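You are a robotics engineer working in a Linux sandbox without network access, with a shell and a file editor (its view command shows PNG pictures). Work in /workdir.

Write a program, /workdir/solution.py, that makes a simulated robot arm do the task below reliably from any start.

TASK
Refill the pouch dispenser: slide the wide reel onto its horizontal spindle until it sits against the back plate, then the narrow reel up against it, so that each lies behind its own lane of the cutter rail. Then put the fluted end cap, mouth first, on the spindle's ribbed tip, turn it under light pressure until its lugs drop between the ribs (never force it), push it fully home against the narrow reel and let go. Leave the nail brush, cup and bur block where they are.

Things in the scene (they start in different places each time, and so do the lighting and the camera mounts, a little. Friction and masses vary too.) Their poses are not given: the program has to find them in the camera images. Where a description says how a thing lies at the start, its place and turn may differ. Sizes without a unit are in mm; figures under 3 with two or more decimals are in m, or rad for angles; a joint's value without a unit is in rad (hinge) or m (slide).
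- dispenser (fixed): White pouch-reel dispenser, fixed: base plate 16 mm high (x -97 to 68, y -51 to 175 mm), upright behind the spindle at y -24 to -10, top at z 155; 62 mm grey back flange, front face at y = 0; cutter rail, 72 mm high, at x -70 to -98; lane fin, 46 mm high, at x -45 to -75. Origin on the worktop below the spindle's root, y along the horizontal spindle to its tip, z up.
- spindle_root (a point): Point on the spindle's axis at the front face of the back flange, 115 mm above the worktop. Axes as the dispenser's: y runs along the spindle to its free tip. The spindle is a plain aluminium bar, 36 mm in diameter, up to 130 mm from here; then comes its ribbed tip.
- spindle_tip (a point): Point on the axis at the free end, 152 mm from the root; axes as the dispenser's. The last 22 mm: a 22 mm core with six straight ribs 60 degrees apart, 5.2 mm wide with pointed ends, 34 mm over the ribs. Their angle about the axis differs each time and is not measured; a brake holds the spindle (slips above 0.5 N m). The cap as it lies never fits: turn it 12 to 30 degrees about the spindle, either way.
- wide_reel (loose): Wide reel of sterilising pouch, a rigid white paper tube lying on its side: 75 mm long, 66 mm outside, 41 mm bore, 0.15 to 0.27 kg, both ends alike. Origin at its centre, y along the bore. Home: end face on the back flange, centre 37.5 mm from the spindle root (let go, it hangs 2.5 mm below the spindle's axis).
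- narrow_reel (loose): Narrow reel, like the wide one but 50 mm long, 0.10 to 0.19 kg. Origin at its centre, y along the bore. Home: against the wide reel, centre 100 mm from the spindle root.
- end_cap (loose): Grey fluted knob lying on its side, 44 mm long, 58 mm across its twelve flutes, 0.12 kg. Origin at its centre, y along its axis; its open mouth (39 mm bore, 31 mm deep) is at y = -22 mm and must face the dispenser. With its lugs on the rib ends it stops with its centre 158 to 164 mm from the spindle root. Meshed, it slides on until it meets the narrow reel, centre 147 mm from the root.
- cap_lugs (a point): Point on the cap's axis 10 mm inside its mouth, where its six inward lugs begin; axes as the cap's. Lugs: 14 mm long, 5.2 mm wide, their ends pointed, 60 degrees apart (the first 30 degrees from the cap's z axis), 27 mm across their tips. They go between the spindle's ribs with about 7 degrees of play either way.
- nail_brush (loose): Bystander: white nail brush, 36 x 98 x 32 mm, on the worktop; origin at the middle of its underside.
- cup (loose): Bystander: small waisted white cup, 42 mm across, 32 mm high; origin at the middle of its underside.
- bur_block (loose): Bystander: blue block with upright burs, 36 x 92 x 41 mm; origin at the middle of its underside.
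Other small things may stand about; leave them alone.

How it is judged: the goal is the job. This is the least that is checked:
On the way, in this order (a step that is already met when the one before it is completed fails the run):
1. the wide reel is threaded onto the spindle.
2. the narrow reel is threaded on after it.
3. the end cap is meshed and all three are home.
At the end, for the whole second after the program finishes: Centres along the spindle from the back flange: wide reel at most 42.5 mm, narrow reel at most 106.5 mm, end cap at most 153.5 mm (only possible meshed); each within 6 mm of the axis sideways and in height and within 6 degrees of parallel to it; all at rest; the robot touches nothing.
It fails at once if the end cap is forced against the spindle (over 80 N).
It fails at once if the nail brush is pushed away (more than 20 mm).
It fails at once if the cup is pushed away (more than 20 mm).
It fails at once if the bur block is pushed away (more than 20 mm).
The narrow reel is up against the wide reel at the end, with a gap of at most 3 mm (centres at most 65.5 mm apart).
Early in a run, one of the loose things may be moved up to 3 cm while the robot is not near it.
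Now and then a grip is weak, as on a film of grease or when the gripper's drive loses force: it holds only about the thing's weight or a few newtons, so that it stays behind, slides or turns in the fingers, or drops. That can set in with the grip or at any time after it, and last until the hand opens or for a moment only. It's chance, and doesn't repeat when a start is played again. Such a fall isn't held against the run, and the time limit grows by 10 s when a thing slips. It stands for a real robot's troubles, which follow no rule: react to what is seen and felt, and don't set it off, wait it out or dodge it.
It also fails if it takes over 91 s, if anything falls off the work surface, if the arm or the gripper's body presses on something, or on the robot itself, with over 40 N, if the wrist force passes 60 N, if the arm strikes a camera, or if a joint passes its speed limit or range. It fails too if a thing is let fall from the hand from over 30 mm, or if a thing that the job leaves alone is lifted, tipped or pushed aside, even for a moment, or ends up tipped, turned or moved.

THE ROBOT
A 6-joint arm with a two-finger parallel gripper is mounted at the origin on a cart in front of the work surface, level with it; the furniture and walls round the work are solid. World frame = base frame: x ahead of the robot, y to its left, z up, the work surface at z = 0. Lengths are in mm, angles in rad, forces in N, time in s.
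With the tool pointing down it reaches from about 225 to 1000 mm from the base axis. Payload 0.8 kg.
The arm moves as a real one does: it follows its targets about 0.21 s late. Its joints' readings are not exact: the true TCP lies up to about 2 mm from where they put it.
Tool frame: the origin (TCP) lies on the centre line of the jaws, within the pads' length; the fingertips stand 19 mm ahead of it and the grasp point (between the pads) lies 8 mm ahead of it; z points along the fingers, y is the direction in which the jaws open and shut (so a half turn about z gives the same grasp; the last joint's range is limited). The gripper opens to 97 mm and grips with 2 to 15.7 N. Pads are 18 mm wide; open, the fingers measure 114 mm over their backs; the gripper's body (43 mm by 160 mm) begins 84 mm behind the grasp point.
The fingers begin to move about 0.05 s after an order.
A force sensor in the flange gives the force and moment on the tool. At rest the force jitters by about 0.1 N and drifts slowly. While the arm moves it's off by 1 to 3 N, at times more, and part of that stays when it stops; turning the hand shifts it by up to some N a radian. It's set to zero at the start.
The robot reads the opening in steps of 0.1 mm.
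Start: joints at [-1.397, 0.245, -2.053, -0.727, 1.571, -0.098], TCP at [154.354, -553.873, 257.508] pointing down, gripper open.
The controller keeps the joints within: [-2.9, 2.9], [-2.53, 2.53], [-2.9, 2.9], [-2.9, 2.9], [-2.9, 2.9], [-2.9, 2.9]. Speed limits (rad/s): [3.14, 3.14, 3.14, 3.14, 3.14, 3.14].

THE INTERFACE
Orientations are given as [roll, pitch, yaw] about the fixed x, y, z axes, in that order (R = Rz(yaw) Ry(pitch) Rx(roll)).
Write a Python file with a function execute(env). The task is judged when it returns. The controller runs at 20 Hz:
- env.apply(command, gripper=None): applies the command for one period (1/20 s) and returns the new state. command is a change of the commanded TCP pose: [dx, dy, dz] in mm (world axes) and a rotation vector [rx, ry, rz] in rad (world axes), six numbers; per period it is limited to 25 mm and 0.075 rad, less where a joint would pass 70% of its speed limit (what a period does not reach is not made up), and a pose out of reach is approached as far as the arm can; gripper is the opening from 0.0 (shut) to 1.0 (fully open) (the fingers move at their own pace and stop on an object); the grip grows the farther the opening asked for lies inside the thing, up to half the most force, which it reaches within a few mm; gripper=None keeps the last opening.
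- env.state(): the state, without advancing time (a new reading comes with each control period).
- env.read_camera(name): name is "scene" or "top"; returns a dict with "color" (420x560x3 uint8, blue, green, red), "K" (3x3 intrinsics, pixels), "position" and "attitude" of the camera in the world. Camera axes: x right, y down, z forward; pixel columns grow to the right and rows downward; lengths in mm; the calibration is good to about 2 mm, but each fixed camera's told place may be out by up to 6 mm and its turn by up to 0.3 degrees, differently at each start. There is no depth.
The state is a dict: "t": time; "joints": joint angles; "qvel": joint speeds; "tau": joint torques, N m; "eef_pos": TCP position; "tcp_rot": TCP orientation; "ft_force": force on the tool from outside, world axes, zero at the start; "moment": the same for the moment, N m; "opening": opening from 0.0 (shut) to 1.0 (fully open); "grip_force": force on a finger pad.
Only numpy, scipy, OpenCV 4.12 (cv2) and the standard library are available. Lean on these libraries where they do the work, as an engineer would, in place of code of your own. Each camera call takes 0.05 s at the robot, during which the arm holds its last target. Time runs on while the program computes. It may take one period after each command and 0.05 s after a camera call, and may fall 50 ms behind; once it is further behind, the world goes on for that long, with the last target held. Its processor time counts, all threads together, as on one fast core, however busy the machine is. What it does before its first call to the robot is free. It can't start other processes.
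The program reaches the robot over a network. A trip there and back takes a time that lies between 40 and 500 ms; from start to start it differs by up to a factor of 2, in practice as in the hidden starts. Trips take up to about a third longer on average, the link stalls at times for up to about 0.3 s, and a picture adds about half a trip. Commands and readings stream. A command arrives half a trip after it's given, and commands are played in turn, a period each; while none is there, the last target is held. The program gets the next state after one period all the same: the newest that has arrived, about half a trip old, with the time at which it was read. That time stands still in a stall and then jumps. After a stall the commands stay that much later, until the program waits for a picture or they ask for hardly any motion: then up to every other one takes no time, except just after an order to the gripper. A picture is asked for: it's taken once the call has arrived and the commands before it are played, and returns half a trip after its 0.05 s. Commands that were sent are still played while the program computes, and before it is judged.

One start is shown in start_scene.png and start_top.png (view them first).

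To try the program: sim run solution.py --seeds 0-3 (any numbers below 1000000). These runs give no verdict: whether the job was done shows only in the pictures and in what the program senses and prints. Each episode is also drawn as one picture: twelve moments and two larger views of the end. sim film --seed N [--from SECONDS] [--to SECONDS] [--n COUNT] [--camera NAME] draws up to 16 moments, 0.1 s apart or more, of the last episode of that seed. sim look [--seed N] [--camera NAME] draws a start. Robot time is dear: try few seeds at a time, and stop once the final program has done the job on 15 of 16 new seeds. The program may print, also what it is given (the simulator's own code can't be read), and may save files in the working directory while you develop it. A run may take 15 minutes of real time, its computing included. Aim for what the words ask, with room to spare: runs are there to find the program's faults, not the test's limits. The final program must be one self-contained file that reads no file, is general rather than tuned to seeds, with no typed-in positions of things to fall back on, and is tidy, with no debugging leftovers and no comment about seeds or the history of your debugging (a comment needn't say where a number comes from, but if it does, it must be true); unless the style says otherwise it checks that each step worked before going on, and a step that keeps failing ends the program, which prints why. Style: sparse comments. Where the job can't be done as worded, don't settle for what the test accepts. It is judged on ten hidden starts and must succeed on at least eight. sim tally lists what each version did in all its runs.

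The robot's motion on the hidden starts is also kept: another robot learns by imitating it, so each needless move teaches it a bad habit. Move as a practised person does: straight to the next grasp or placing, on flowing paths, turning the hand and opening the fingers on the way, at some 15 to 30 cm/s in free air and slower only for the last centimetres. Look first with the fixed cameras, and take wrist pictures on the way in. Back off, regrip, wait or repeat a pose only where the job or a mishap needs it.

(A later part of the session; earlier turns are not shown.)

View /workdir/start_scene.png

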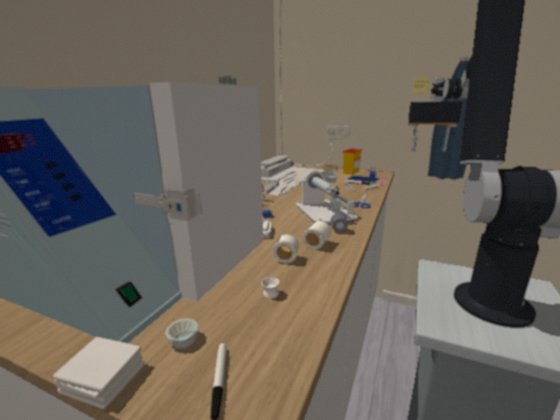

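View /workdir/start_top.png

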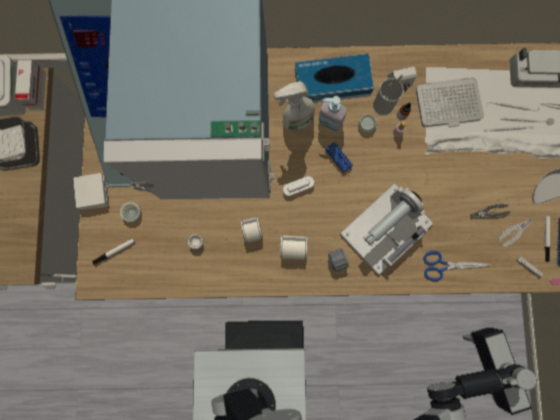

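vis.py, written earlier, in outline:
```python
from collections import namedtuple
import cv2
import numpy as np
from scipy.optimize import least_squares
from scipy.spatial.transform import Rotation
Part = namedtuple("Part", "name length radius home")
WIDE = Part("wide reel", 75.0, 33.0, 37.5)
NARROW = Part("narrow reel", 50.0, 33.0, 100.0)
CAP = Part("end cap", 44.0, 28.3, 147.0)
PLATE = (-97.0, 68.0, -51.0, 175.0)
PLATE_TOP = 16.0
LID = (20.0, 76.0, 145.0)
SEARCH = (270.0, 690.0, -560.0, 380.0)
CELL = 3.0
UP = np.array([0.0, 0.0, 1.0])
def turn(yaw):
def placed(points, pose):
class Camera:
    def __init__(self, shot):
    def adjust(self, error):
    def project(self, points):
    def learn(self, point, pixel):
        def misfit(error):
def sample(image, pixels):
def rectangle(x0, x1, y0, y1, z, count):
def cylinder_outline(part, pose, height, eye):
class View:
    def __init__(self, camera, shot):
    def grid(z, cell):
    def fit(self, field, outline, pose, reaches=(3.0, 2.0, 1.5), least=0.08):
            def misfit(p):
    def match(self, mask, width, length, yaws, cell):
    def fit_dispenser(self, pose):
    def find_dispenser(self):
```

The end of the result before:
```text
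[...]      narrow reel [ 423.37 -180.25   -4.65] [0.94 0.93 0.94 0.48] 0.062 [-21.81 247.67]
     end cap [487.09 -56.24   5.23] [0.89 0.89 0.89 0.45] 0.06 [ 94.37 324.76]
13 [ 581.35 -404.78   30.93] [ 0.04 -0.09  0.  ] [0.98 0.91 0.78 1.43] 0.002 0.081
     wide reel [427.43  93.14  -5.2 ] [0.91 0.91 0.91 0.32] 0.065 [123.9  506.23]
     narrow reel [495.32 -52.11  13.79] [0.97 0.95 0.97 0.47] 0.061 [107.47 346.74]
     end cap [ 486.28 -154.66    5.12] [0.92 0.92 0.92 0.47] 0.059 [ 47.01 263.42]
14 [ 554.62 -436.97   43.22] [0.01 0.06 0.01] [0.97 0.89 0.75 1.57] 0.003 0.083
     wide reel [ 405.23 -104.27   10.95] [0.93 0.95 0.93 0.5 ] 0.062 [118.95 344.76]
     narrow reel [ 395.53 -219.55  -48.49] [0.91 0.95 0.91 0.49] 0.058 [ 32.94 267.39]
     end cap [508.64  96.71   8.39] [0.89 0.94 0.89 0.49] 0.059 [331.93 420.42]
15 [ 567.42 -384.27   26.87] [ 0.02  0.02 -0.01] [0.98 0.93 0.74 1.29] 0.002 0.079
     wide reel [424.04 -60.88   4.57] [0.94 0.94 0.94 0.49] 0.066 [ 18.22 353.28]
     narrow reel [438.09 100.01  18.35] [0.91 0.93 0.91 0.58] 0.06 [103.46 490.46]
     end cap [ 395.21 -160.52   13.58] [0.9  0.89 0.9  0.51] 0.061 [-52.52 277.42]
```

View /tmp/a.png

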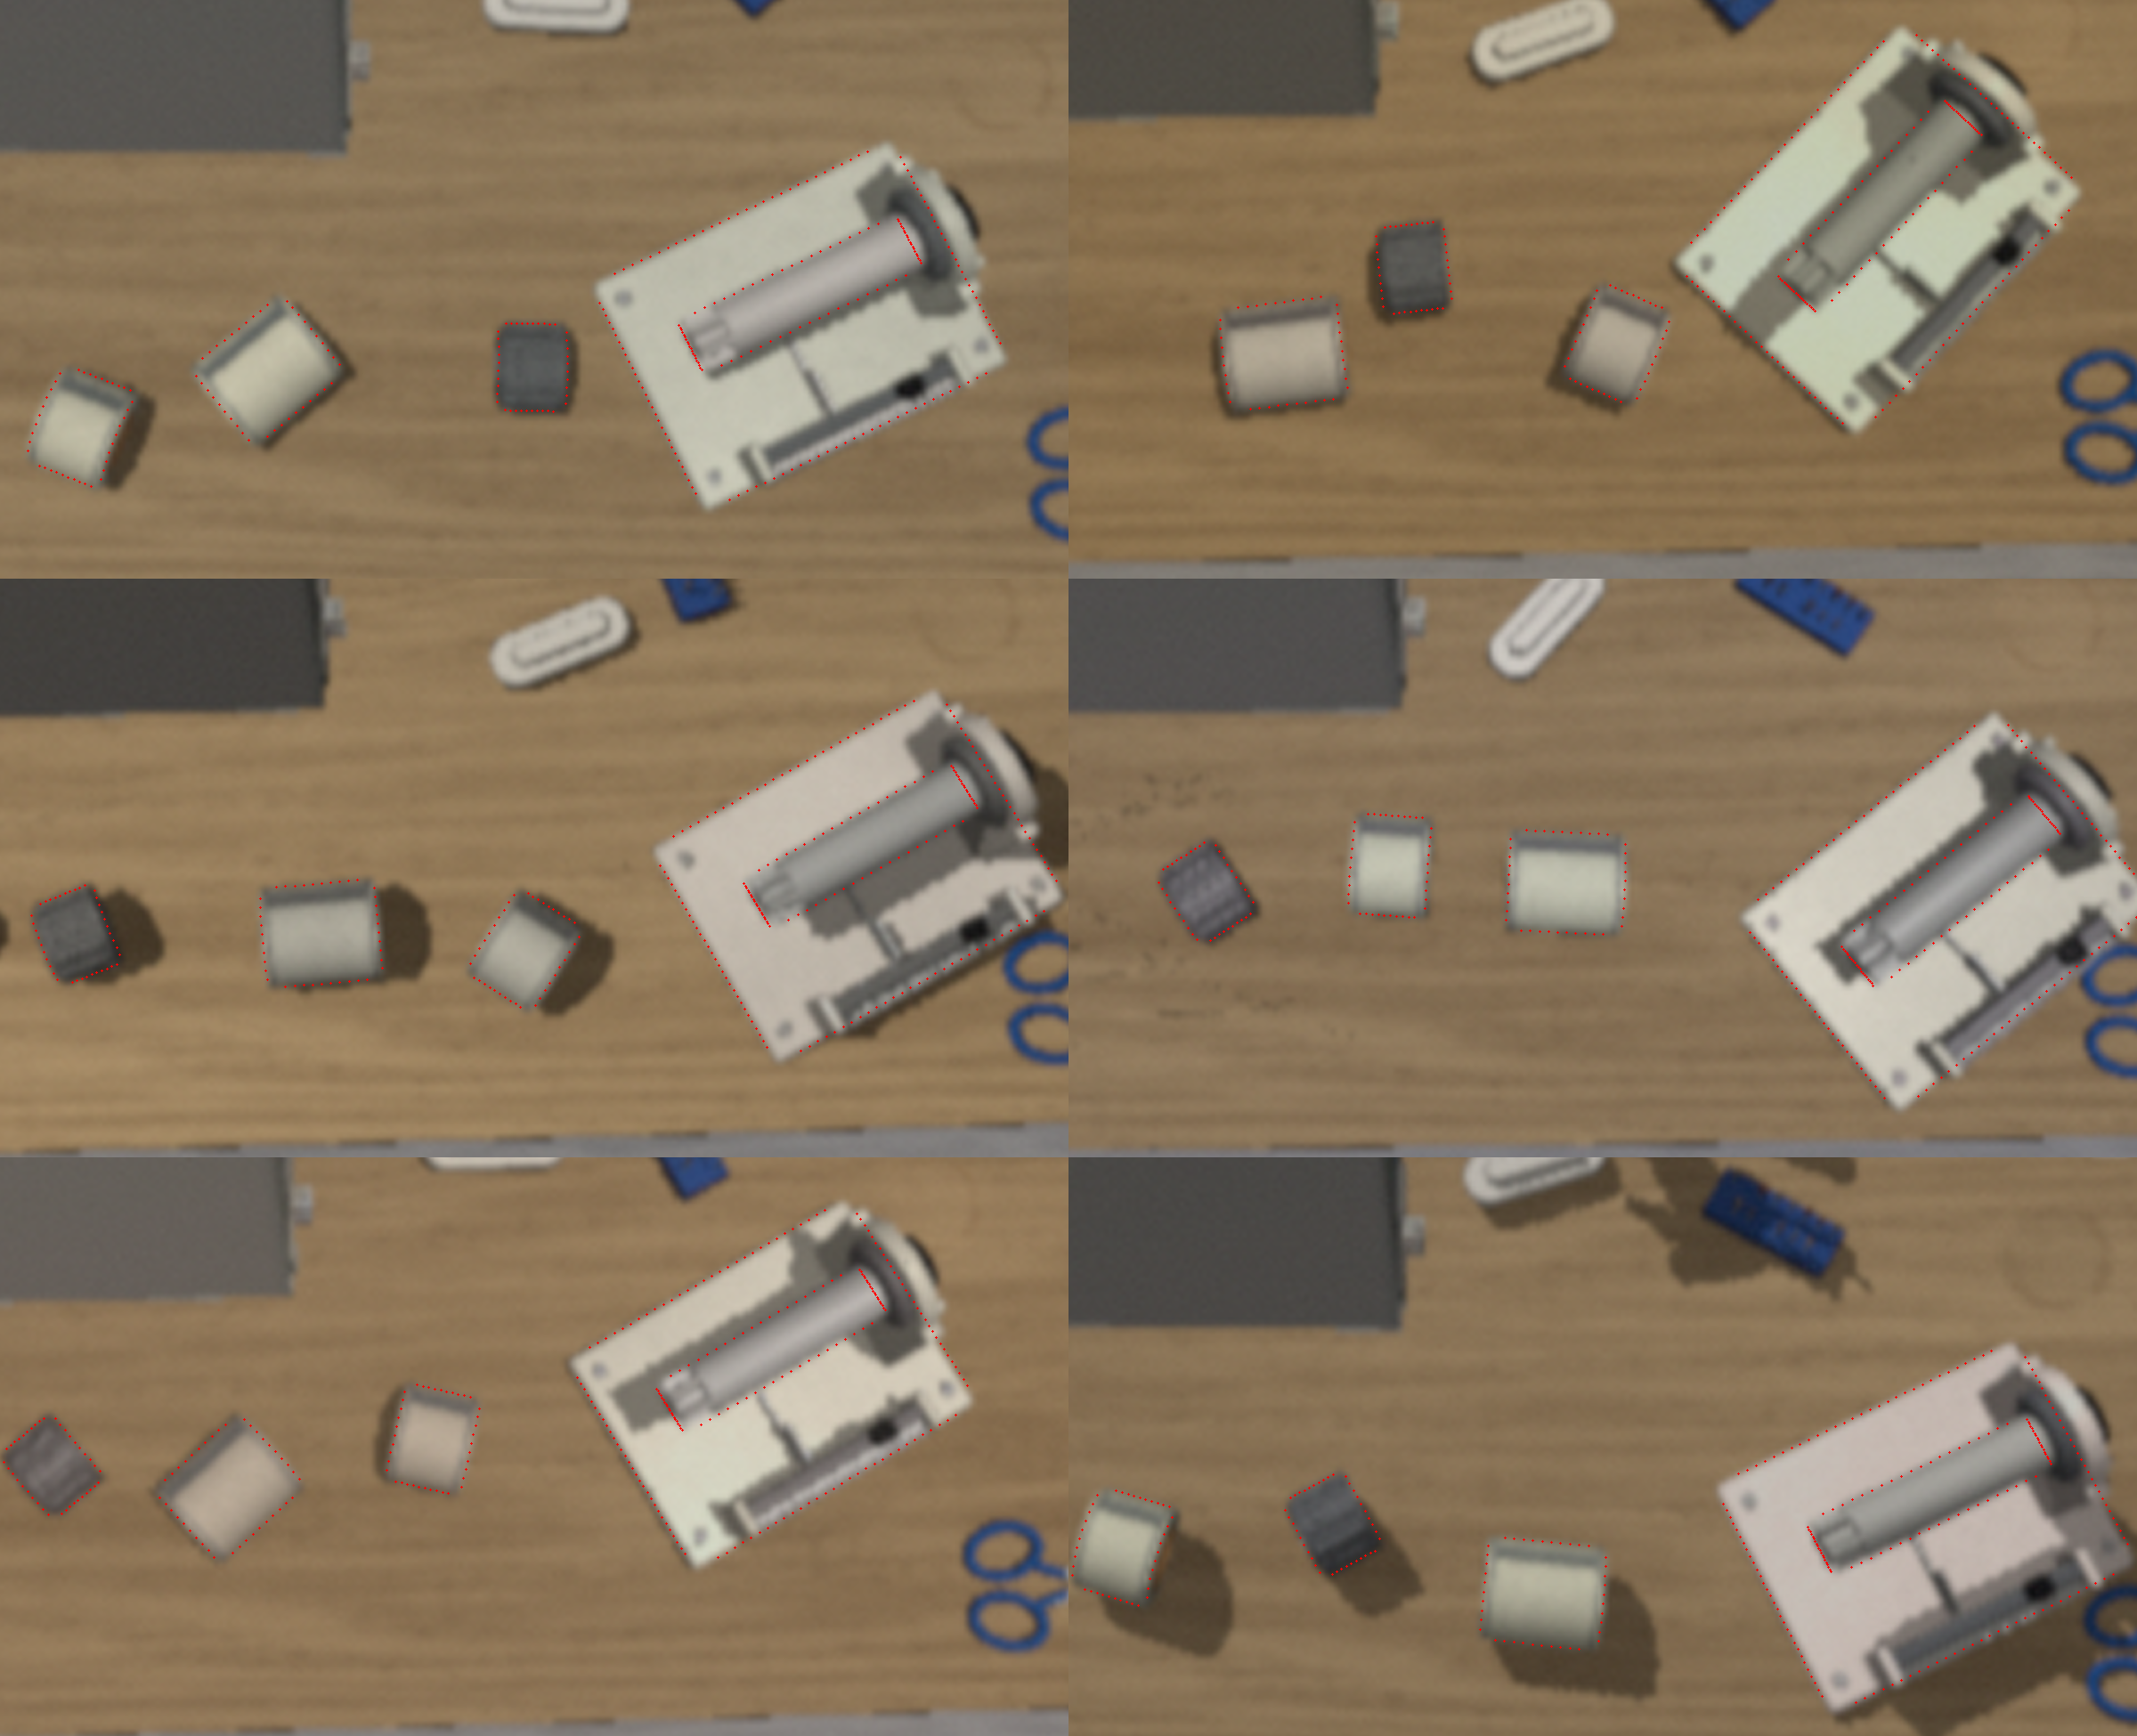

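```bash
cd /workdir; cat > th.py <<'E'
from vis import *
import pickle
np.set_printoptions(precision=2,suppress=True)
log,pics=pickle.load(open('data/ex1.pkl','rb'))
ims=[]
for i,(t,sc,s) in enumerate(pics):
    R=Rotation.from_euler('xyz',s['tcp_rot']).as_matrix()
    cam=Camera(sc); f=8; im=cv2.resize(sc['color'],None,fx=f,fy=f,interpolation=2)
    for P in (rectangle(-21.5,21.5,-80,80,-76,20)[0],rectangle(-21.5,21.5,-80,80,-145,20)[0],rectangle(-9,9,-s['opening']*48.5,s['opening']*48.5,19,5)[0]):
        for q in cam.project(P@R.T+s['eef_pos']): cv2.circle(im,tuple(int(round(k)) for k in (q+.5)*f-.5),1,(0,0,255),-1)
    c=(cam.project(s['eef_pos']+[0,0,70])*f).astype(int)
    if i in(1,2,4,6): ims.append(im[c[1]-400:c[1]+400,c[0]-400:c[0]+400])
    if i in (0,3): continue
    cam=Camera(t); v=View(cam,t); p0=np.r_[s['eef_pos'][:2],s['tcp_rot'][2]]
    best=[]
    for w in np.arange(18,22.1,.5):
      for l in np.arange(74,80,.5):
        o=rectangle(-w,w,-l,l,s['eef_pos'][2]+145,24); k=abs(o[0][:,1])>30
        p,q=v.fit(v.pale,lambda _:(o[0][k],o[1][k]),p0,(4,2,1.5),least=.15); best.append((q,w,l,*((p-p0)*[1,1,57.3])))
    print(i,np.array(max(best)),p0)
cv2.imwrite('/tmp/a.png',np.vstack([np.hstack(ims[:2]),np.hstack(ims[2:])]))
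E
python3 th.py
```

View /tmp/a.png

```text
1 [ 0.95 20.5  75.5   5.    1.36  0.18] [ 400.03 -100.49   -0.96]
2 [ 0.94 20.   76.    6.07  1.23  0.18] [400.29 -60.54  -0.96]
4 [ 0.51 20.   75.    5.53  1.49  0.64] [339.96  59.54  -1.57]
5 [ 0.9  20.5  76.    5.64  3.93  0.  ] [400.1  159.4   -2.18]
6 [ 0.89 20.5  76.    6.05  2.97  0.56] [420.13  59.61  -0.96]
7 [ 0.95 20.5  75.    4.67  2.43 -0.01] [420.08  -0.47   0.  ]
```

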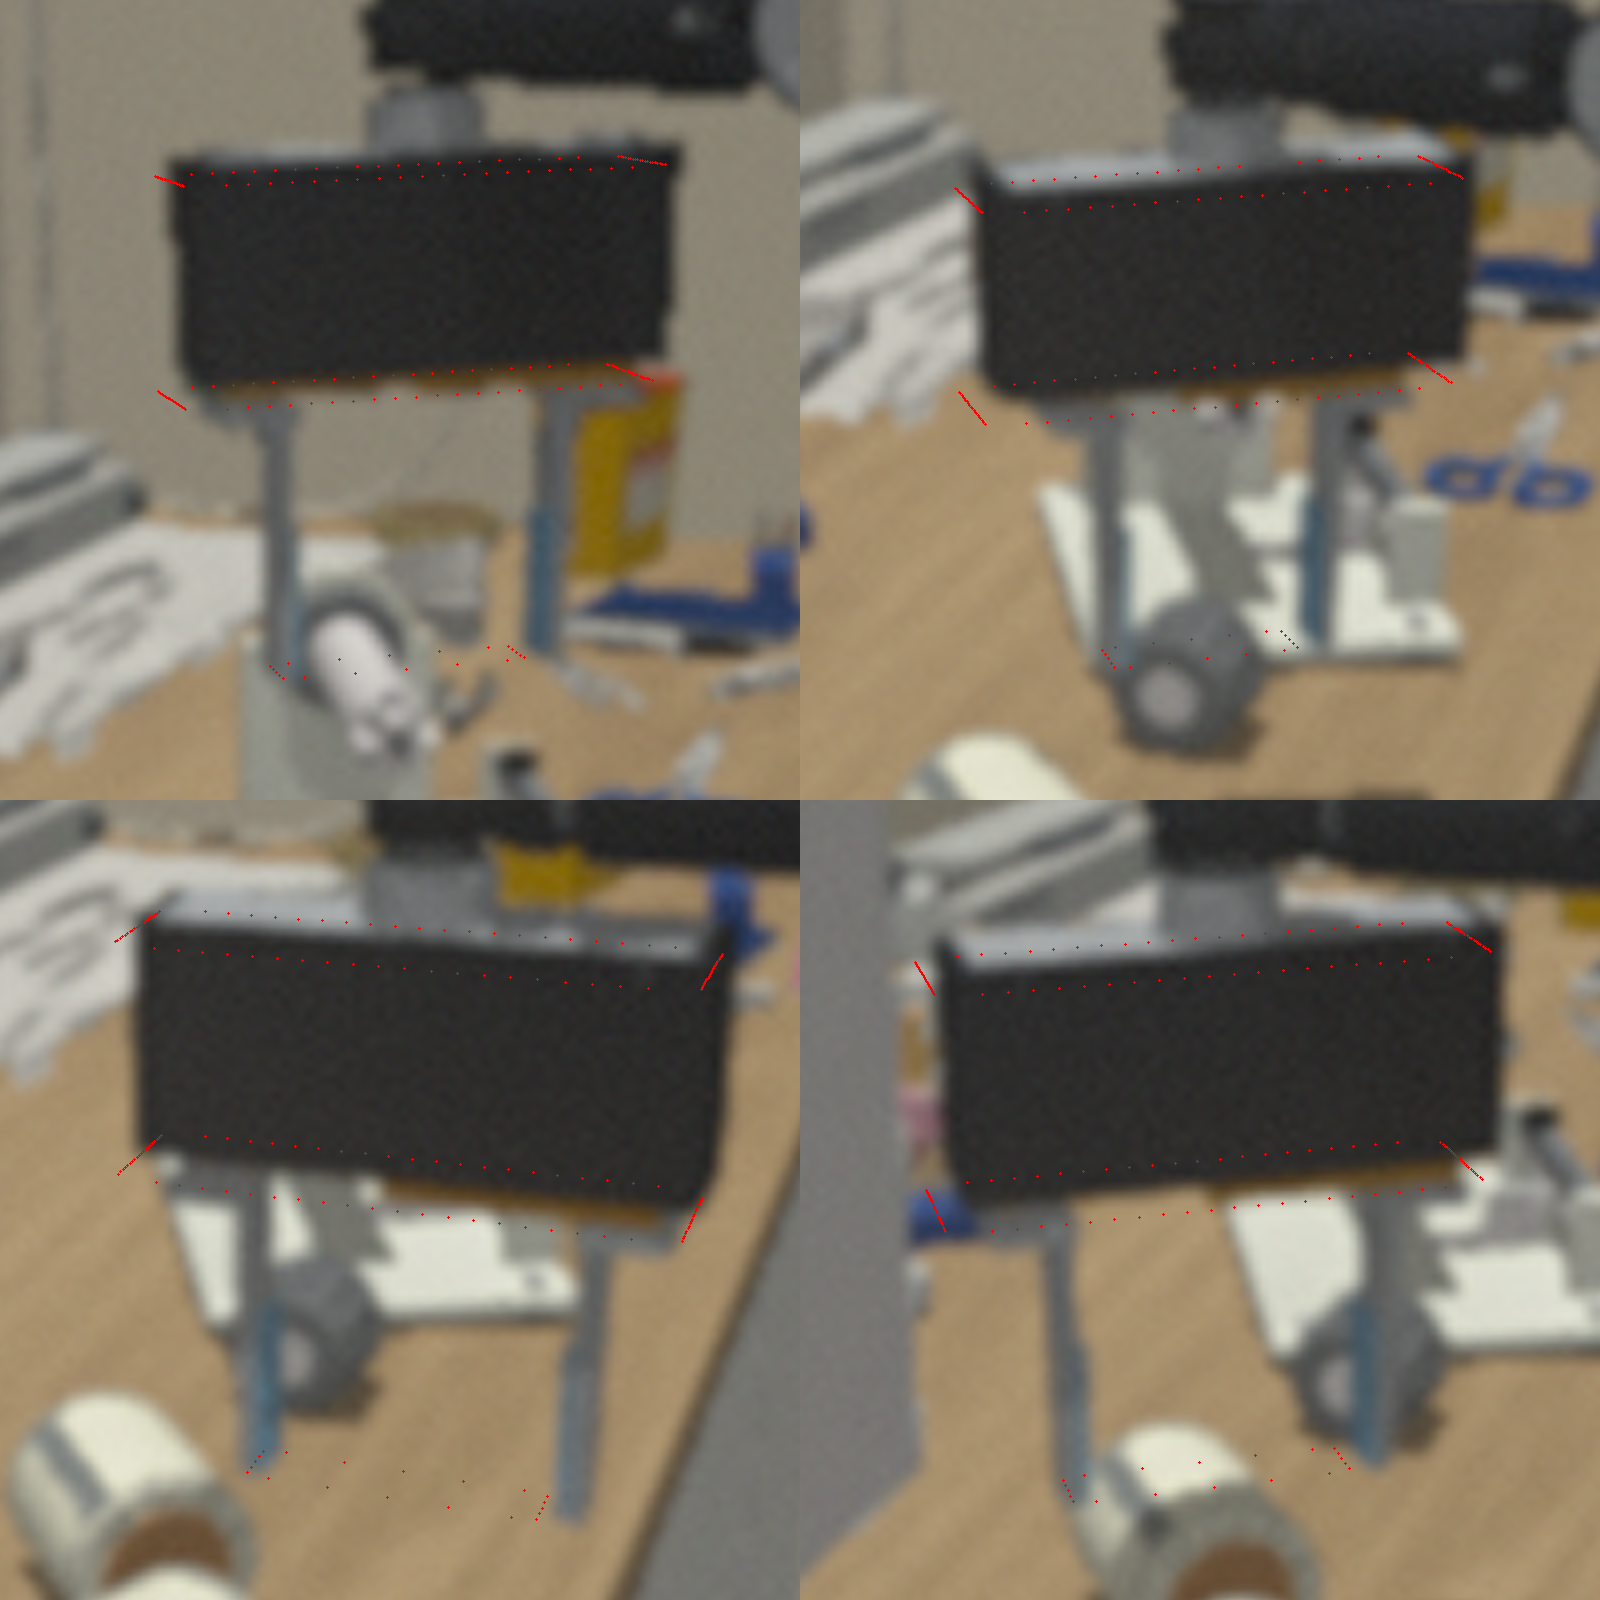

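```bash
cd /workdir; cat > v1.py <<'E'
import sys; sys.path.insert(0,'/workdir')
from vis import *
from scipy.interpolate import BSpline
import pickle,time
DT=.05; DEPTH=2.
def tool(yaw,roll=0): return Rotation.from_euler('xyz',[np.pi+roll,0,yaw-np.pi/2])
class Arm:
    def __init__(s,env):
        s.env=env; s.st=env.state(); s.pos=s.st['eef_pos'].copy(); s.rot=Rotation.from_euler('xyz',s.st['tcp_rot']); s.log=[]; s.tag=''; s.pics=[]
    def step(s,pos=None,rot=None,g=None):
        pos=s.pos if pos is None else pos; rot=s.rot if rot is None else rot
        s.st=s.env.apply(np.r_[pos-s.pos,(rot*s.rot.inv()).as_rotvec()],g); s.pos,s.rot=np.array(pos),rot; s.log.append((s.tag,s.pos,s.st))
    def wait(s,n,g=None):
        for i in range(n): s.step(g=g)
    def glide(s,pts,rot=None,g=None,speed=250):
        rot=s.rot if rot is None else rot
        c=np.array([s.pos,*pts]); k=min(3,len(c)-1)
        P=BSpline(np.r_[[0]*k,np.linspace(0,1,len(c)-k+1),[1]*k],c,k)(np.linspace(0,1,200))
        L=np.r_[0,np.cumsum(np.linalg.norm(np.diff(P,axis=0),axis=1))]; r0=s.rot; w=(rot*r0.inv()).as_rotvec()
        n=int(max(L[-1]/speed+.4,np.linalg.norm(w)/.7)/DT)
        for u in np.linspace(0,1,n+1)[1:]:
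            u=u*u*(3-2*u); v=np.clip((u-.1)/.7,0,1) if len(c)>2 else u
            s.step(np.array([np.interp(u*L[-1],L,P[:,j]) for j in range(3)]),Rotation.from_rotvec(w*v)*r0,g)
    def pic(s,n):
        p=s.env.read_camera(n); s.st=s.env.state(); s.pics.append((s.tag,n,p,s.st)); return p
def execute(env):
    a=Arm(env)
    try: run(a)
    finally: pickle.dump((a.log,a.pics),open('data/v1.pkl','wb'))
def run(a):
    sh=a.pic('top'); cam=Camera(sh); v0=View(cam,sh); D=v0.find_dispenser()[0]; w=v0.find_part(WIDE)[0]
    def cal(v):
        s=a.st; p0=np.r_[s['eef_pos'][:2],s['tcp_rot'][2]]; z=s['eef_pos'][2]+151
        o=rectangle(-20.2,20.2,-75.2,75.2,z,24); k=abs(o[0][:,1])>30
        p,q=v.fit(v.pale,lambda _:(o[0][k],o[1][k]),p0,(5,2,1.5),least=.15); print('cal',p-p0,q)
        cam.learn(np.r_[p0[:2],z],cam.project(np.r_[p[:2],z]))
    a.glide([placed([0,-40,260],D)*[.8,1,1],placed([0,-130,150],w)],tool(w[2]),.92); a.wait(8)
    v=View(cam,a.pic('top')); cal(v)
    for part in (WIDE,NARROW,CAP):
        a.tag=part.name+' pick'
        w=v.find_part(part)[0]; print(w)
        G=placed([0,0,part.radius+DEPTH],w)
        a.glide(([placed([0,190,150],D)] if part is not WIDE else [])+[G+[0,0,130],G+[0,0,70],G],tool(w[2]),(2*part.radius+22)/97); a.wait(5)
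        a.wait(10,.3)
        a.tag=part.name+' carry'
        y=152+part.length/2+10; z=115+DEPTH
        roll=np.radians(-12) if part is CAP else 0
        a.glide([G+[0,0,100],placed([0,y+25,z+10],D),placed([0,y,z],D)],tool(D[2],roll)); a.wait(8)
        v=View(cam,a.pic('top')); a.pic('scene')
        if part is not CAP: cal(v)
        D=v0.fit_dispenser(D)[0]; print(D)
        a.tag=part.name+' insert'
        f0=a.st['ft_force']; ax=turn(D[2])[:,1]
        while y>part.home-6:
            y-=DT*(10 if part is CAP or y<part.home+8 else 25 if y>115+part.length/2 else 60)
            a.step(placed([0,y,z],D))
            if (a.st['ft_force']-f0)@ax>(4 if part is CAP else 8): break
        a.wait(8)
        if part is CAP:
            a.tag='turn'
            for r in np.radians(np.arange(-12,-48,-.5)):
                f=(a.st['ft_force']-f0)@ax
                y-=np.clip((5-f)*.06,-.4,.4)
                R=tool(D[2],r); a.step(placed([0,y,115],D)-R.apply([0,0,DEPTH]),R)
                if y<153: break
            a.tag='push'
            while y>142 and (a.st['ft_force']-f0)@ax<10:
                y-=.5;a.step(placed([0,y,115],D)-R.apply([0,0,DEPTH]),R)
            a.wait(8);a.pic('top'); a.pic('scene')
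        a.tag=part.name+' release'
        a.wait(8,.9)
        v=View(cam,a.pic('top')); a.pic('scene')
        a.glide([a.pos-a.rot.apply([0,0,60])])
    a.wait(5);a.glide([a.pos+[-80,100,30]]); a.wait(5);a.pic('top'); a.pic('scene')
    a.log.append(D)
E
cat > p1.py <<'E'
from vis import *
import pickle
np.set_printoptions(precision=1,suppress=True,linewidth=200)
log,pics=pickle.load(open('data/v1.pkl','rb')); D=log.pop(); R=turn(D[2]); o=np.r_[D[:2],0]
for i,(tag,p,s) in enumerate(log):
    if i%2==0 and (s['opening']<.85 or 'rel' in tag) and ('carry' not in tag or i%6==0): print(tag,'%.2f'%s['t'],(p-o)@R,(s['eef_pos']-o)@R,'%.1f'%(np.degrees(s['tcp_rot'][0])%360-180),s['ft_force']@R,s['moment']@R*100,'%.1f %.1f'%(s['opening']*97,s['grip_force']))
t=[cv2.resize(p[2]['color'][150:310,270:430],None,fx=2.5,fy=2.5,interpolation=2) for p in pics[2:] if p[1]=='top']
s=[cv2.resize(p[2]['color'][140:240,280:380],None,fx=4,fy=4,interpolation=2) for p in pics if p[1]=='scene']
cv2.imwrite('/tmp/a.png',np.vstack([np.hstack(t[:4]),np.hstack(s[:4]),np.hstack(t[4:]),np.hstack(s[4:])]))
E
sim run v1.py --seeds 1; python3 p1.py
```

View /tmp/a.png

```text
seed 1: stopped at 13.69 s: the arm or the gripper's body pressed on something with over 40 N (gripper body/arm wrist3 on steriliser_c1) (13.69 s, 0.23 s of it while the program computed)
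  peaks (forces smoothed over 0.04 s; joint_speed as a share of its limit): {'wrist_N': 42.94, 'joint_speed': 0.46}
  printed:
    cal [-2.6444885   7.37949038  0.00876714] 0.8350798494980933
    [ 4.31734417e+02 -5.46677628e+00  1.11733115e-01]
    cal [-2.21505735e+00  2.11996243e+00  1.56650364e-03] 0.8184743659666088
    [ 565.48621621 -432.54391672    0.78709053]
    [548.78972292 336.4151259    2.48343763]
seed 1 drawn, picture: /workdir/pics/film_18_1.png
1 run
AttributeError: 'dict' object has no attribute 'cos'

The above exception was the direct cause of the following exception:

Traceback (most recent call last):
  File "/workdir/p1.py", line 4, in <module>
    log,pics=pickle.load(open('data/v1.pkl','rb')); D=log.pop(); R=turn(D[2]); o=np.r_[D[:2],0]
                                                                   ~~~~^^^^^^
  File "/workdir/vis.py", line 24, in turn
    c, s = np.cos(yaw), np.sin(yaw)
           ~~~~~~^^^^^
TypeError: loop of ufunc does not support argument 0 of type dict which has no callable cos method
```

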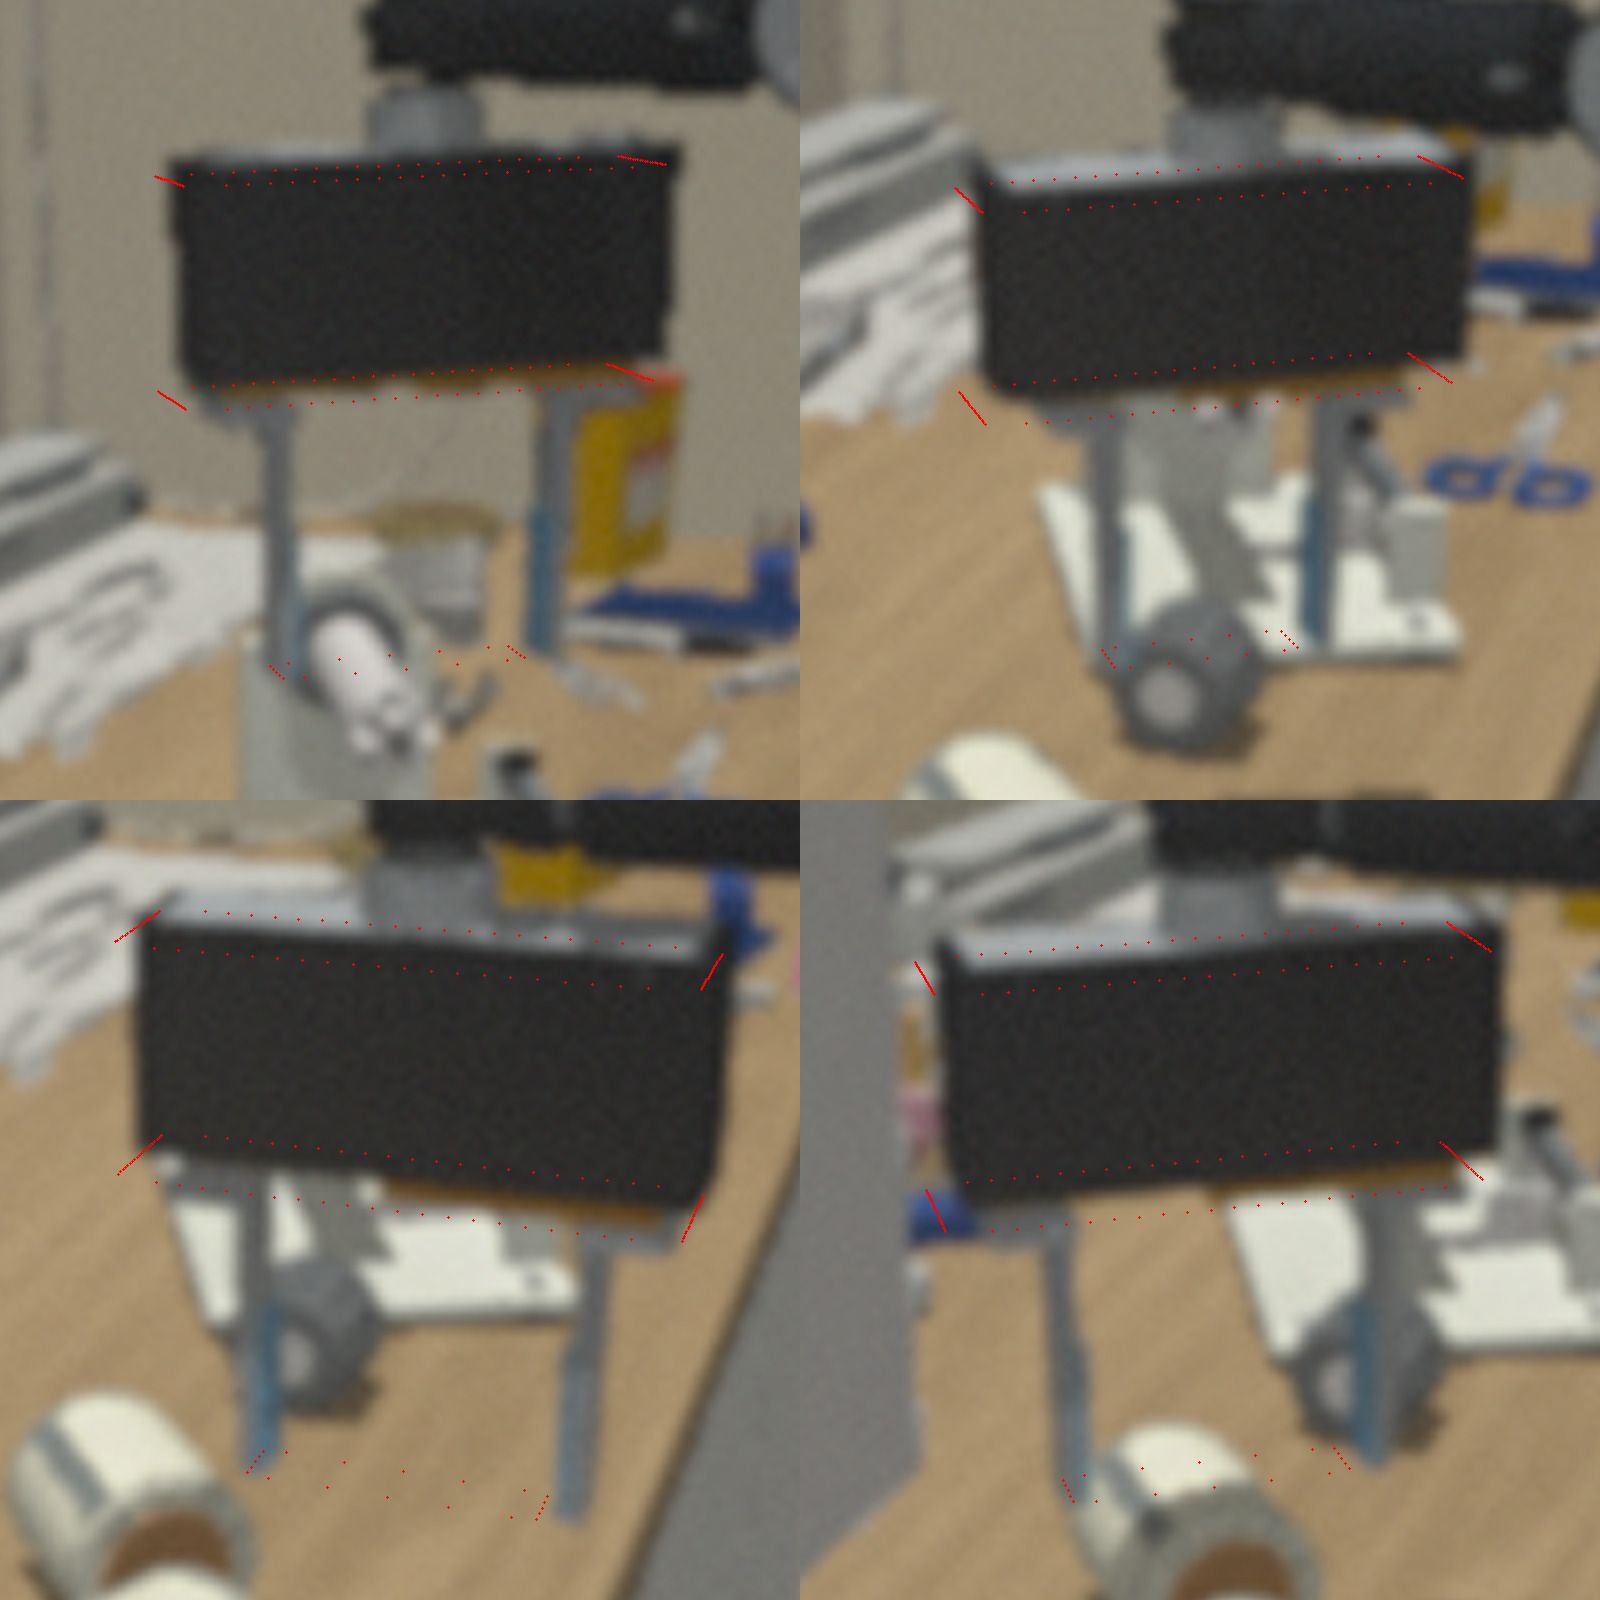

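```bash
cd /workdir; sed -i 's/D=log.pop();/D=log.pop() if isinstance(log[-1],np.ndarray) else np.array([565.486,-432.544,.78709]);/; $d' p1.py; echo "cv2.imwrite('/tmp/a.png',np.vstack([np.hstack(t),np.hstack(s)]))" >> p1.py; python3 p1.py
```

View /tmp/a.png

```text
wide reel pick 5.63 [208.1 396.2  35. ] [207.  397.5  36.6] -0.1 [-1.7  2.   1.9] [28.8 29.7 -3. ] 73.2 1.0
wide reel pick 5.75 [208.1 396.2  35. ] [207.  397.4  36.4] -0.1 [-3.8  4.7  8.8] [79.1 72.6 -6.5] 68.6 7.6
wide reel carry 5.85 [208.  396.2  38.3] [207.  397.4  36.4] -0.1 [-4.3  5.   9.4] [87.3 80.1 -5.3] 68.6 7.6
wide reel carry 6.16 [193.3 384.4  76.1] [207.  397.4  36.4] -0.1 [-1.9  1.7  6.9] [25.4 26.4 -5.5] 68.5 7.6
wide reel carry 6.46 [141.  341.7 108.4] [200.2 391.9  61.8] -0.4 [ 0.4  1.1 -2.8] [ 18.8 -10.1  -0.7] 67.2 7.8
wide reel carry 6.75 [ 77.1 287.3 121.1] [161.  359.   96.9] -0.2 [ 1.3 -0.1 -1.1] [ 6.  -5.4  1.3] 67.0 7.8
wide reel carry 7.05 [ 24.7 238.3 121.9] [101.  307.2 115.5] -0.2 [ 2.9 -0.6 -2.3] [ 2.7 -1.9  4.5] 67.0 7.8
wide reel carry 7.35 [  3.7 210.3 117.3] [ 47.4 252.8 126.4] 0.6 [ 5.7  2.3 10.7] [  23.7 -126.1    9.2] 66.5 7.9
wide reel carry 7.62 [  3.7 209.5 117. ] [ 14.  216.8 125.5] 0.1 [ 0.6 -0.7  7.3] [-17.8  34.1   6.8] 66.3 7.8
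wide reel insert 8.42 [  0.  198.2 117. ] [  6.  207.5 122. ] 0.0 [ 0.6 -0.7  6.1] [-11.6  52.    6.5] 66.2 7.8
wide reel insert 8.51 [  0.  195.7 117. ] [  6.  207.5 122. ] 0.0 [ 0.5 -0.7  6.1] [-11.4  50.5   7. ] 66.2 7.8
wide reel insert 8.62 [  0.  193.2 117. ] [  5.9 207.3 121.9] 0.0 [1.2 0.4 5.3] [-5.9 45.7  7.2] 66.2 7.8
wide reel insert 8.72 [  0.  190.7 117. ] [  4.1 203.2 120.8] 0.0 [1.5 0.4 1.8] [ 1.1 34.2  7.5] 66.2 7.8
wide reel insert 8.82 [  0.  188.2 117. ] [  2.4 199.  119.4] -0.0 [0.9 0.  1.7] [ 3.4 33.5  7.9] 66.2 7.9
wide reel insert 8.92 [  0.  185.7 117. ] [  1.1 195.9 118. ] -0.0 [1.1 1.7 0.3] [10.5 28.7  6.8] 66.2 7.9
wide reel insert 9.03 [  0.  183.2 117. ] [  0.4 192.8 117.5] -0.0 [1.4 2.5 1.4] [51.9 28.1 12.6] 66.2 7.9
wide reel insert 9.12 [  0. 182. 117.] [  0.  191.6 116.9] -0.0 [0.5 8.5 6.4] [137.   50.4  20.8] 66.3 7.9
wide reel insert 9.21 [  0. 182. 117.] [ -0.4 190.3 116.5] -0.1 [-0.8  8.7  5.7] [146.4  76.4  14.3] 66.5 7.8
wide reel insert 9.28 [  0. 182. 117.] [ -1. 189. 116.] -0.2 [-1.4  9.7  4. ] [156.5  94.4  10.1] 66.6 7.8
wide reel insert 9.38 [  0. 182. 117.] [ -1.6 187.5 115.4] -0.2 [-3.5 10.4  3.4] [168.  112.    3.4] 66.7 7.7
wide reel release 9.52 [  0. 182. 117.] [ -2.  186.8 115. ] -0.3 [-3.2 10.3  3.7] [175.2 119.2   4.8] 66.8 7.7
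wide reel release 9.62 [  0. 182. 117.] [ -2.1 186.6 114.9] -0.3 [-3.4 10.4  3.9] [178.8 121.    6. ] 66.8 7.7
wide reel release 9.72 [  0. 182. 117.] [ -1.1 184.8 115.8] -0.0 [ 2.6 -0.1 -0.1] [-3.8  2.9  4.5] 70.0 0.0
wide reel release 9.82 [  0. 182. 117.] [ -0.9 181.7 117.5] 0.0 [2.4 0.3 0.2] [-2.2  3.4  3.3] 82.5 0.1
wide reel release 10.49 [  0.  182.  118.2] [ -0.8 181.1 118. ] 0.0 [ 2.5  0.5 -0.2] [-0.8  0.6  5.7] 87.3 0.1
wide reel release 10.61 [  0.  182.  126.4] [ -0.8 181.1 118. ] 0.0 [ 2.8  0.5 -0.2] [-0.3  2.3  4.9] 87.3 0.1
wide reel release 10.71 [  0.  182.  139.6] [ -0.8 181.  118. ] 0.0 [ 2.8  0.3 -0.2] [-0.2  1.1  3.4] 87.3 0.1
wide reel release 10.82 [  0.  182.  154.4] [ -0.8 181.5 117.7] 0.0 [ 3.1  0.7 -0.3] [-3.4  0.3  5.8] 87.3 0.1
wide reel release 10.91 [  0.  182.  167.6] [ -1.  183.7 120. ] -0.0 [ 3.3  0.6 -0.7] [ 0.8 -0.9  2.9] 87.3 0.0
wide reel release 11.02 [  0.  182.  175.8] [ -0.9 183.1 131.7] -0.0 [ 2.7  0.5 -0.3] [1.8 0.9 5.5] 87.3 0.1
```

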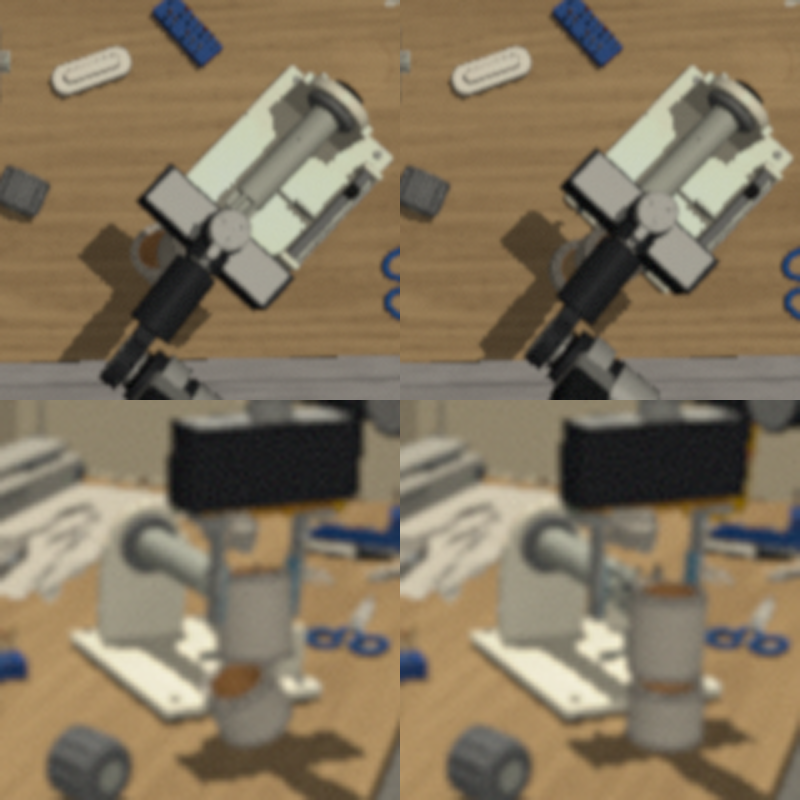

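```bash
cd /workdir; sim film --seed 1 --from 4.9 --to 7.6 --n 16 --camera scene; python3 - <<'E'
from vis import *
import pickle
np.set_printoptions(precision=1,suppress=True,linewidth=200)
log,pics=pickle.load(open('data/v1.pkl','rb'))
for tag,p,s in log:
    if 4.7<s['t']<7.2: print('%.2f'%s['t'],p,s['eef_pos'],np.degrees(s['tcp_rot']),s['ft_force'],s['moment']*100,'%.1f %.1f'%(s['opening']*97,s['grip_force']))
cv2.imwrite('/tmp/a.png',np.hstack([cv2.resize(p[2]['color'][150:310,200:400],None,fx=4,fy=4,interpolation=2) for p in pics[:2]]))
E
```

View /tmp/a.png

```text
picture: /workdir/pics/part_0_1.png
4.71 [431.8  -6.   67.4] [437.4 -46.6 144.1] [-179.5   -0.3  -83.7] [ 0.7 -1.6 -0. ] [2.4 1.3 1.1] 88.0 0.0
4.76 [431.8  -5.6  58.2] [437.  -37.5 138.6] [-179.4   -0.3  -83.7] [-0.2 -0.8  1.1] [ 3.1  1.2 -0.7] 88.0 0.0
4.80 [431.7  -5.5  50.3] [436.6 -30.8 132.3] [-179.4   -0.3  -83.6] [-0.3  0.2  1.3] [ 2.8  1.4 -1.9] 88.0 0.0
4.84 [431.7  -5.5  43.9] [436.1 -24.9 124.8] [-179.4   -0.3  -83.6] [0.1 0.4 0.7] [3.2 1.5 2.1] 88.0 0.0
4.89 [431.7  -5.5  39.1] [435.6 -19.3 114.9] [-179.4   -0.3  -83.5] [-0.4 -0.1 -0. ] [ 1.9 -0.4  0.7] 88.0 0.0
4.94 [431.7  -5.5  36. ] [435.  -14.9 104.3] [-179.5   -0.3  -83.5] [-0.1 -0.2  0.8] [2.9 1.2 3.1] 88.0 0.0
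4.98 [431.7  -5.5  35. ] [434.7 -12.2  95.4] [-179.6   -0.2  -83.5] [-1.7 -1.3  1.6] [ 1.8  0.9 -0.3] 88.0 0.0
5.06 [431.7  -5.5  35. ] [434.1  -9.   80. ] [-179.7   -0.2  -83.5] [-2.   0.1 -0.1] [ 3.5 -1.2 -0.5] 88.0 0.0
5.11 [431.7  -5.5  35. ] [433.7  -7.7  70.6] [-179.7   -0.2  -83.5] [-0.4  0.2  0.3] [-0.7  0.3 -1.3] 88.0 0.0
5.16 [431.7  -5.5  35. ] [433.3  -6.8  62.2] [-179.8   -0.2  -83.5] [-0.9 -1.   0.4] [-1.1  0.5 -3.2] 88.0 0.0
5.18 [431.7  -5.5  35. ] [433.2  -6.5  58.4] [-179.8   -0.2  -83.5] [-0.9  0.2  1.8] [ 2.  14.8 -1.4] 88.0 0.5
5.22 [431.7  -5.5  35. ] [431.3  -6.5  53.5] [179.9  -0.3 -83.5] [-7.5 -0.4  3. ] [-19.9 144.8  -7.5] 90.8 3.7
5.30 [431.7  -5.5  35. ] [430.4  -5.8  45.1] [179.9  -0.2 -83.5] [-2.5 -0.4  1.3] [ 2.4 36.7 -2.6] 88.5 0.9
5.34 [431.7  -5.5  35. ] [430.4  -5.8  42.4] [179.9  -0.2 -83.5] [-0.4 -0.6 -0.1] [-1.6 -3.4 -0.8] 88.2 0.0
5.41 [431.7  -5.5  35. ] [430.2  -5.7  39.7] [179.9  -0.2 -83.5] [-1.5 -0.8  0.8] [-3.6 20.2 -1.4] 88.1 0.5
5.44 [431.7  -5.5  35. ] [430.2  -5.6  38.8] [179.9  -0.2 -83.5] [-1.4 -0.6  1.5] [-4.1 23.8 -2.4] 88.1 0.6
5.50 [431.7  -5.5  35. ] [430.1  -5.6  37.8] [179.9  -0.2 -83.5] [-3.  -0.9  2.2] [-6.4 49.9 -4.9] 87.8 1.2
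5.56 [431.7  -5.5  35. ] [430.   -5.5  37.1] [179.9  -0.2 -83.6] [-2.4 -0.   2. ] [-0.6 47.6 -4. ] 83.0 1.1
5.60 [431.7  -5.5  35. ] [430.1  -5.4  36.9] [179.9  -0.1 -83.6] [-3.1  0.3  1.8] [-0.5 44.9 -5.6] 77.7 1.0
5.63 [431.7  -5.5  35. ] [430.1  -5.4  36.6] [179.9  -0.1 -83.6] [-2.6  0.2  1.9] [-0.7 41.4 -3. ] 73.2 1.0
5.70 [431.7  -5.5  35. ] [430.1  -5.4  36.5] [179.9  -0.1 -83.6] [-4.9  0.3  6.4] [ 3.1 85.6 -5. ] 68.6 7.6
5.75 [431.7  -5.5  35. ] [430.1  -5.4  36.4] [179.9  -0.1 -83.6] [-6.   0.7  8.8] [  4.4 107.3  -6.5] 68.6 7.6
5.80 [431.7  -5.5  35.9] [430.1  -5.4  36.4] [179.9  -0.1 -83.6] [-6.4  0.5  9.4] [  6.  118.7  -5.1] 68.6 7.6
5.85 [431.7  -5.6  38.3] [430.1  -5.4  36.4] [179.9  -0.1 -83.6] [-6.6  0.5  9.4] [  4.9 118.3  -5.3] 68.6 7.6
5.90 [431.7  -5.9  42.3] [430.1  -5.4  36.4] [179.9  -0.1 -83.6] [-6.7  0.5  9.6] [  4.8 120.1  -5.4] 68.6 7.6
5.95 [431.6  -7.   47.7] [430.1  -5.4  36.4] [179.9  -0.1 -83.6] [-6.9  0.6  9.4] [  5.8 123.2  -4.7] 68.6 7.6
6.01 [431.3  -9.   54.1] [430.1  -5.4  36.4] [179.9  -0.1 -83.6] [-6.8  0.6  9.5] [  5.8 123.8  -5.8] 68.6 7.6
6.05 [431.  -12.4  61.3] [430.1  -5.4  36.4] [179.9  -0.1 -83.6] [-6.8  0.7  9.6] [  6.5 123.7  -4. ] 68.6 7.6
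6.10 [430.4 -17.5  68.7] [430.1  -5.4  36.4] [179.9  -0.1 -83.6] [-7.   0.6  9.9] [  6.1 124.4  -7.2] 68.6 7.6
6.16 [429.7 -24.3  76.1] [430.1  -5.4  36.4] [179.9  -0.1 -83.6] [-2.5 -0.1  6.9] [-0.8 36.6 -5.5] 68.5 7.6
6.21 [428.8 -32.7  83. ] [429.4  -5.2  36.8] [179.6  -0.  -83.6] [-0.7  0.2 -1.2] [-0.6 -7.3 -1.5] 68.5 7.5
6.26 [427.7 -42.6  89.4] [428.7  -5.   38.9] [179.4   0.  -83.6] [-0.8  0.7 -2. ] [ 4.9  2.1 -2.2] 68.5 7.5
6.29 [426.6 -53.6  95.1] [428.8  -5.2  41.5] [179.4   0.1 -83.5] [-0.4  0.5 -2.6] [ 8.3 -0.  -1.7] 68.2 7.6
6.34 [425.4 -65.5 100.1] [429.2  -6.5  46.9] [179.5   0.  -83.3] [-1.3 -0.  -2.7] [ 5.1 -2.8 -0.8] 67.7 7.7
6.41 [424.2 -78.2 104.5] [429.4 -10.1  55.2] [179.6   0.  -82.7] [ 0.2  1.2 -1. ] [ 5.5 -2.  -1. ] 67.3 7.8
6.46 [423.  -91.5 108.4] [429.3 -14.1  61.8] [179.6   0.1 -81.8] [-0.5  1.1 -2.8] [20.4  6.2 -0.7] 67.2 7.8
6.51 [ 421.7 -105.1  111.6] [428.9 -19.8  68.6] [179.6   0.1 -80.6] [ 0.1  0.4 -1.8] [14.1  4.2 -0.6] 67.1 7.8
6.56 [ 420.5 -119.1  114.4] [428.1 -26.8  75.2] [179.7   0.1 -79.1] [-0.2  2.1 -1.6] [16.1 -0.7  0.7] 67.0 7.8
6.61 [ 419.4 -133.2  116.7] [427.1 -35.1  81.4] [179.6   0.1 -77.4] [-0.7  1.3 -3.1] [15.2  3.4 -0.5] 67.0 7.8
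6.66 [ 418.3 -147.3  118.6] [426.3 -44.8  87.3] [179.7   0.1 -75.5] [-0.8  0.1 -1.9] [11.7  5.5  0.7] 67.0 7.8
6.70 [ 417.3 -161.3  120. ] [425.7 -53.6  91.9] [179.7   0.1 -73.8] [-2.1 -1.5 -0.6] [15.   7.6  1.2] 67.0 7.8
6.75 [ 416.4 -175.1  121.1] [424.9 -65.1  96.9] [179.8   0.1 -71.7] [ 1.   0.9 -1.1] [8.1 0.4 1.3] 67.0 7.8
6.79 [ 415.6 -188.6  121.9] [424.2 -75.2 100.6] [179.8   0.1 -69.8] [-0.3  1.  -3.2] [5.9 0.7 2. ] 67.0 7.8
6.85 [ 415.  -201.6  122.4] [423.1 -90.1 105.2] [179.8   0.1 -67.1] [ 0.5  2.  -2.6] [ 6.8 -0.3 -0.4] 67.0 7.8
6.91 [ 414.5 -214.   122.6] [ 421.9 -105.5  109. ] [179.8   0.1 -64.3] [-0.4  1.1 -2.4] [ 3.9 -0.   2.5] 67.0 7.8
6.96 [ 414.2 -225.8  122.6] [ 420.9 -119.   111.7] [179.8   0.1 -61.9] [-0.7  2.4 -1.2] [4.1 0.1 1.8] 67.0 7.8
7.01 [ 414.1 -236.7  122.3] [ 420.  -132.7  114. ] [179.8   0.1 -59.5] [-0.2  1.3 -2.1] [1.5 1.3 3.4] 67.0 7.8
7.05 [ 414.1 -246.8  121.9] [ 419.2 -144.1  115.5] [179.8   0.1 -57.5] [ 2.5  1.6 -2.3] [3.3 0.5 4.5] 67.0 7.8
7.07 [ 414.4 -255.8  121.3] [ 418.9 -148.7  116.1] [179.8   0.1 -56.7] [ 1.6  0.6 -1.4] [2.  0.7 1.6] 67.0 7.8
7.16 [ 415.  -263.7  120.6] [ 419.5 -172.4  119.6] [-179.7    0.   -52.3] [1.5 6.  1.6] [ 38.4 -16.7   5.2] 66.8 7.8
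```

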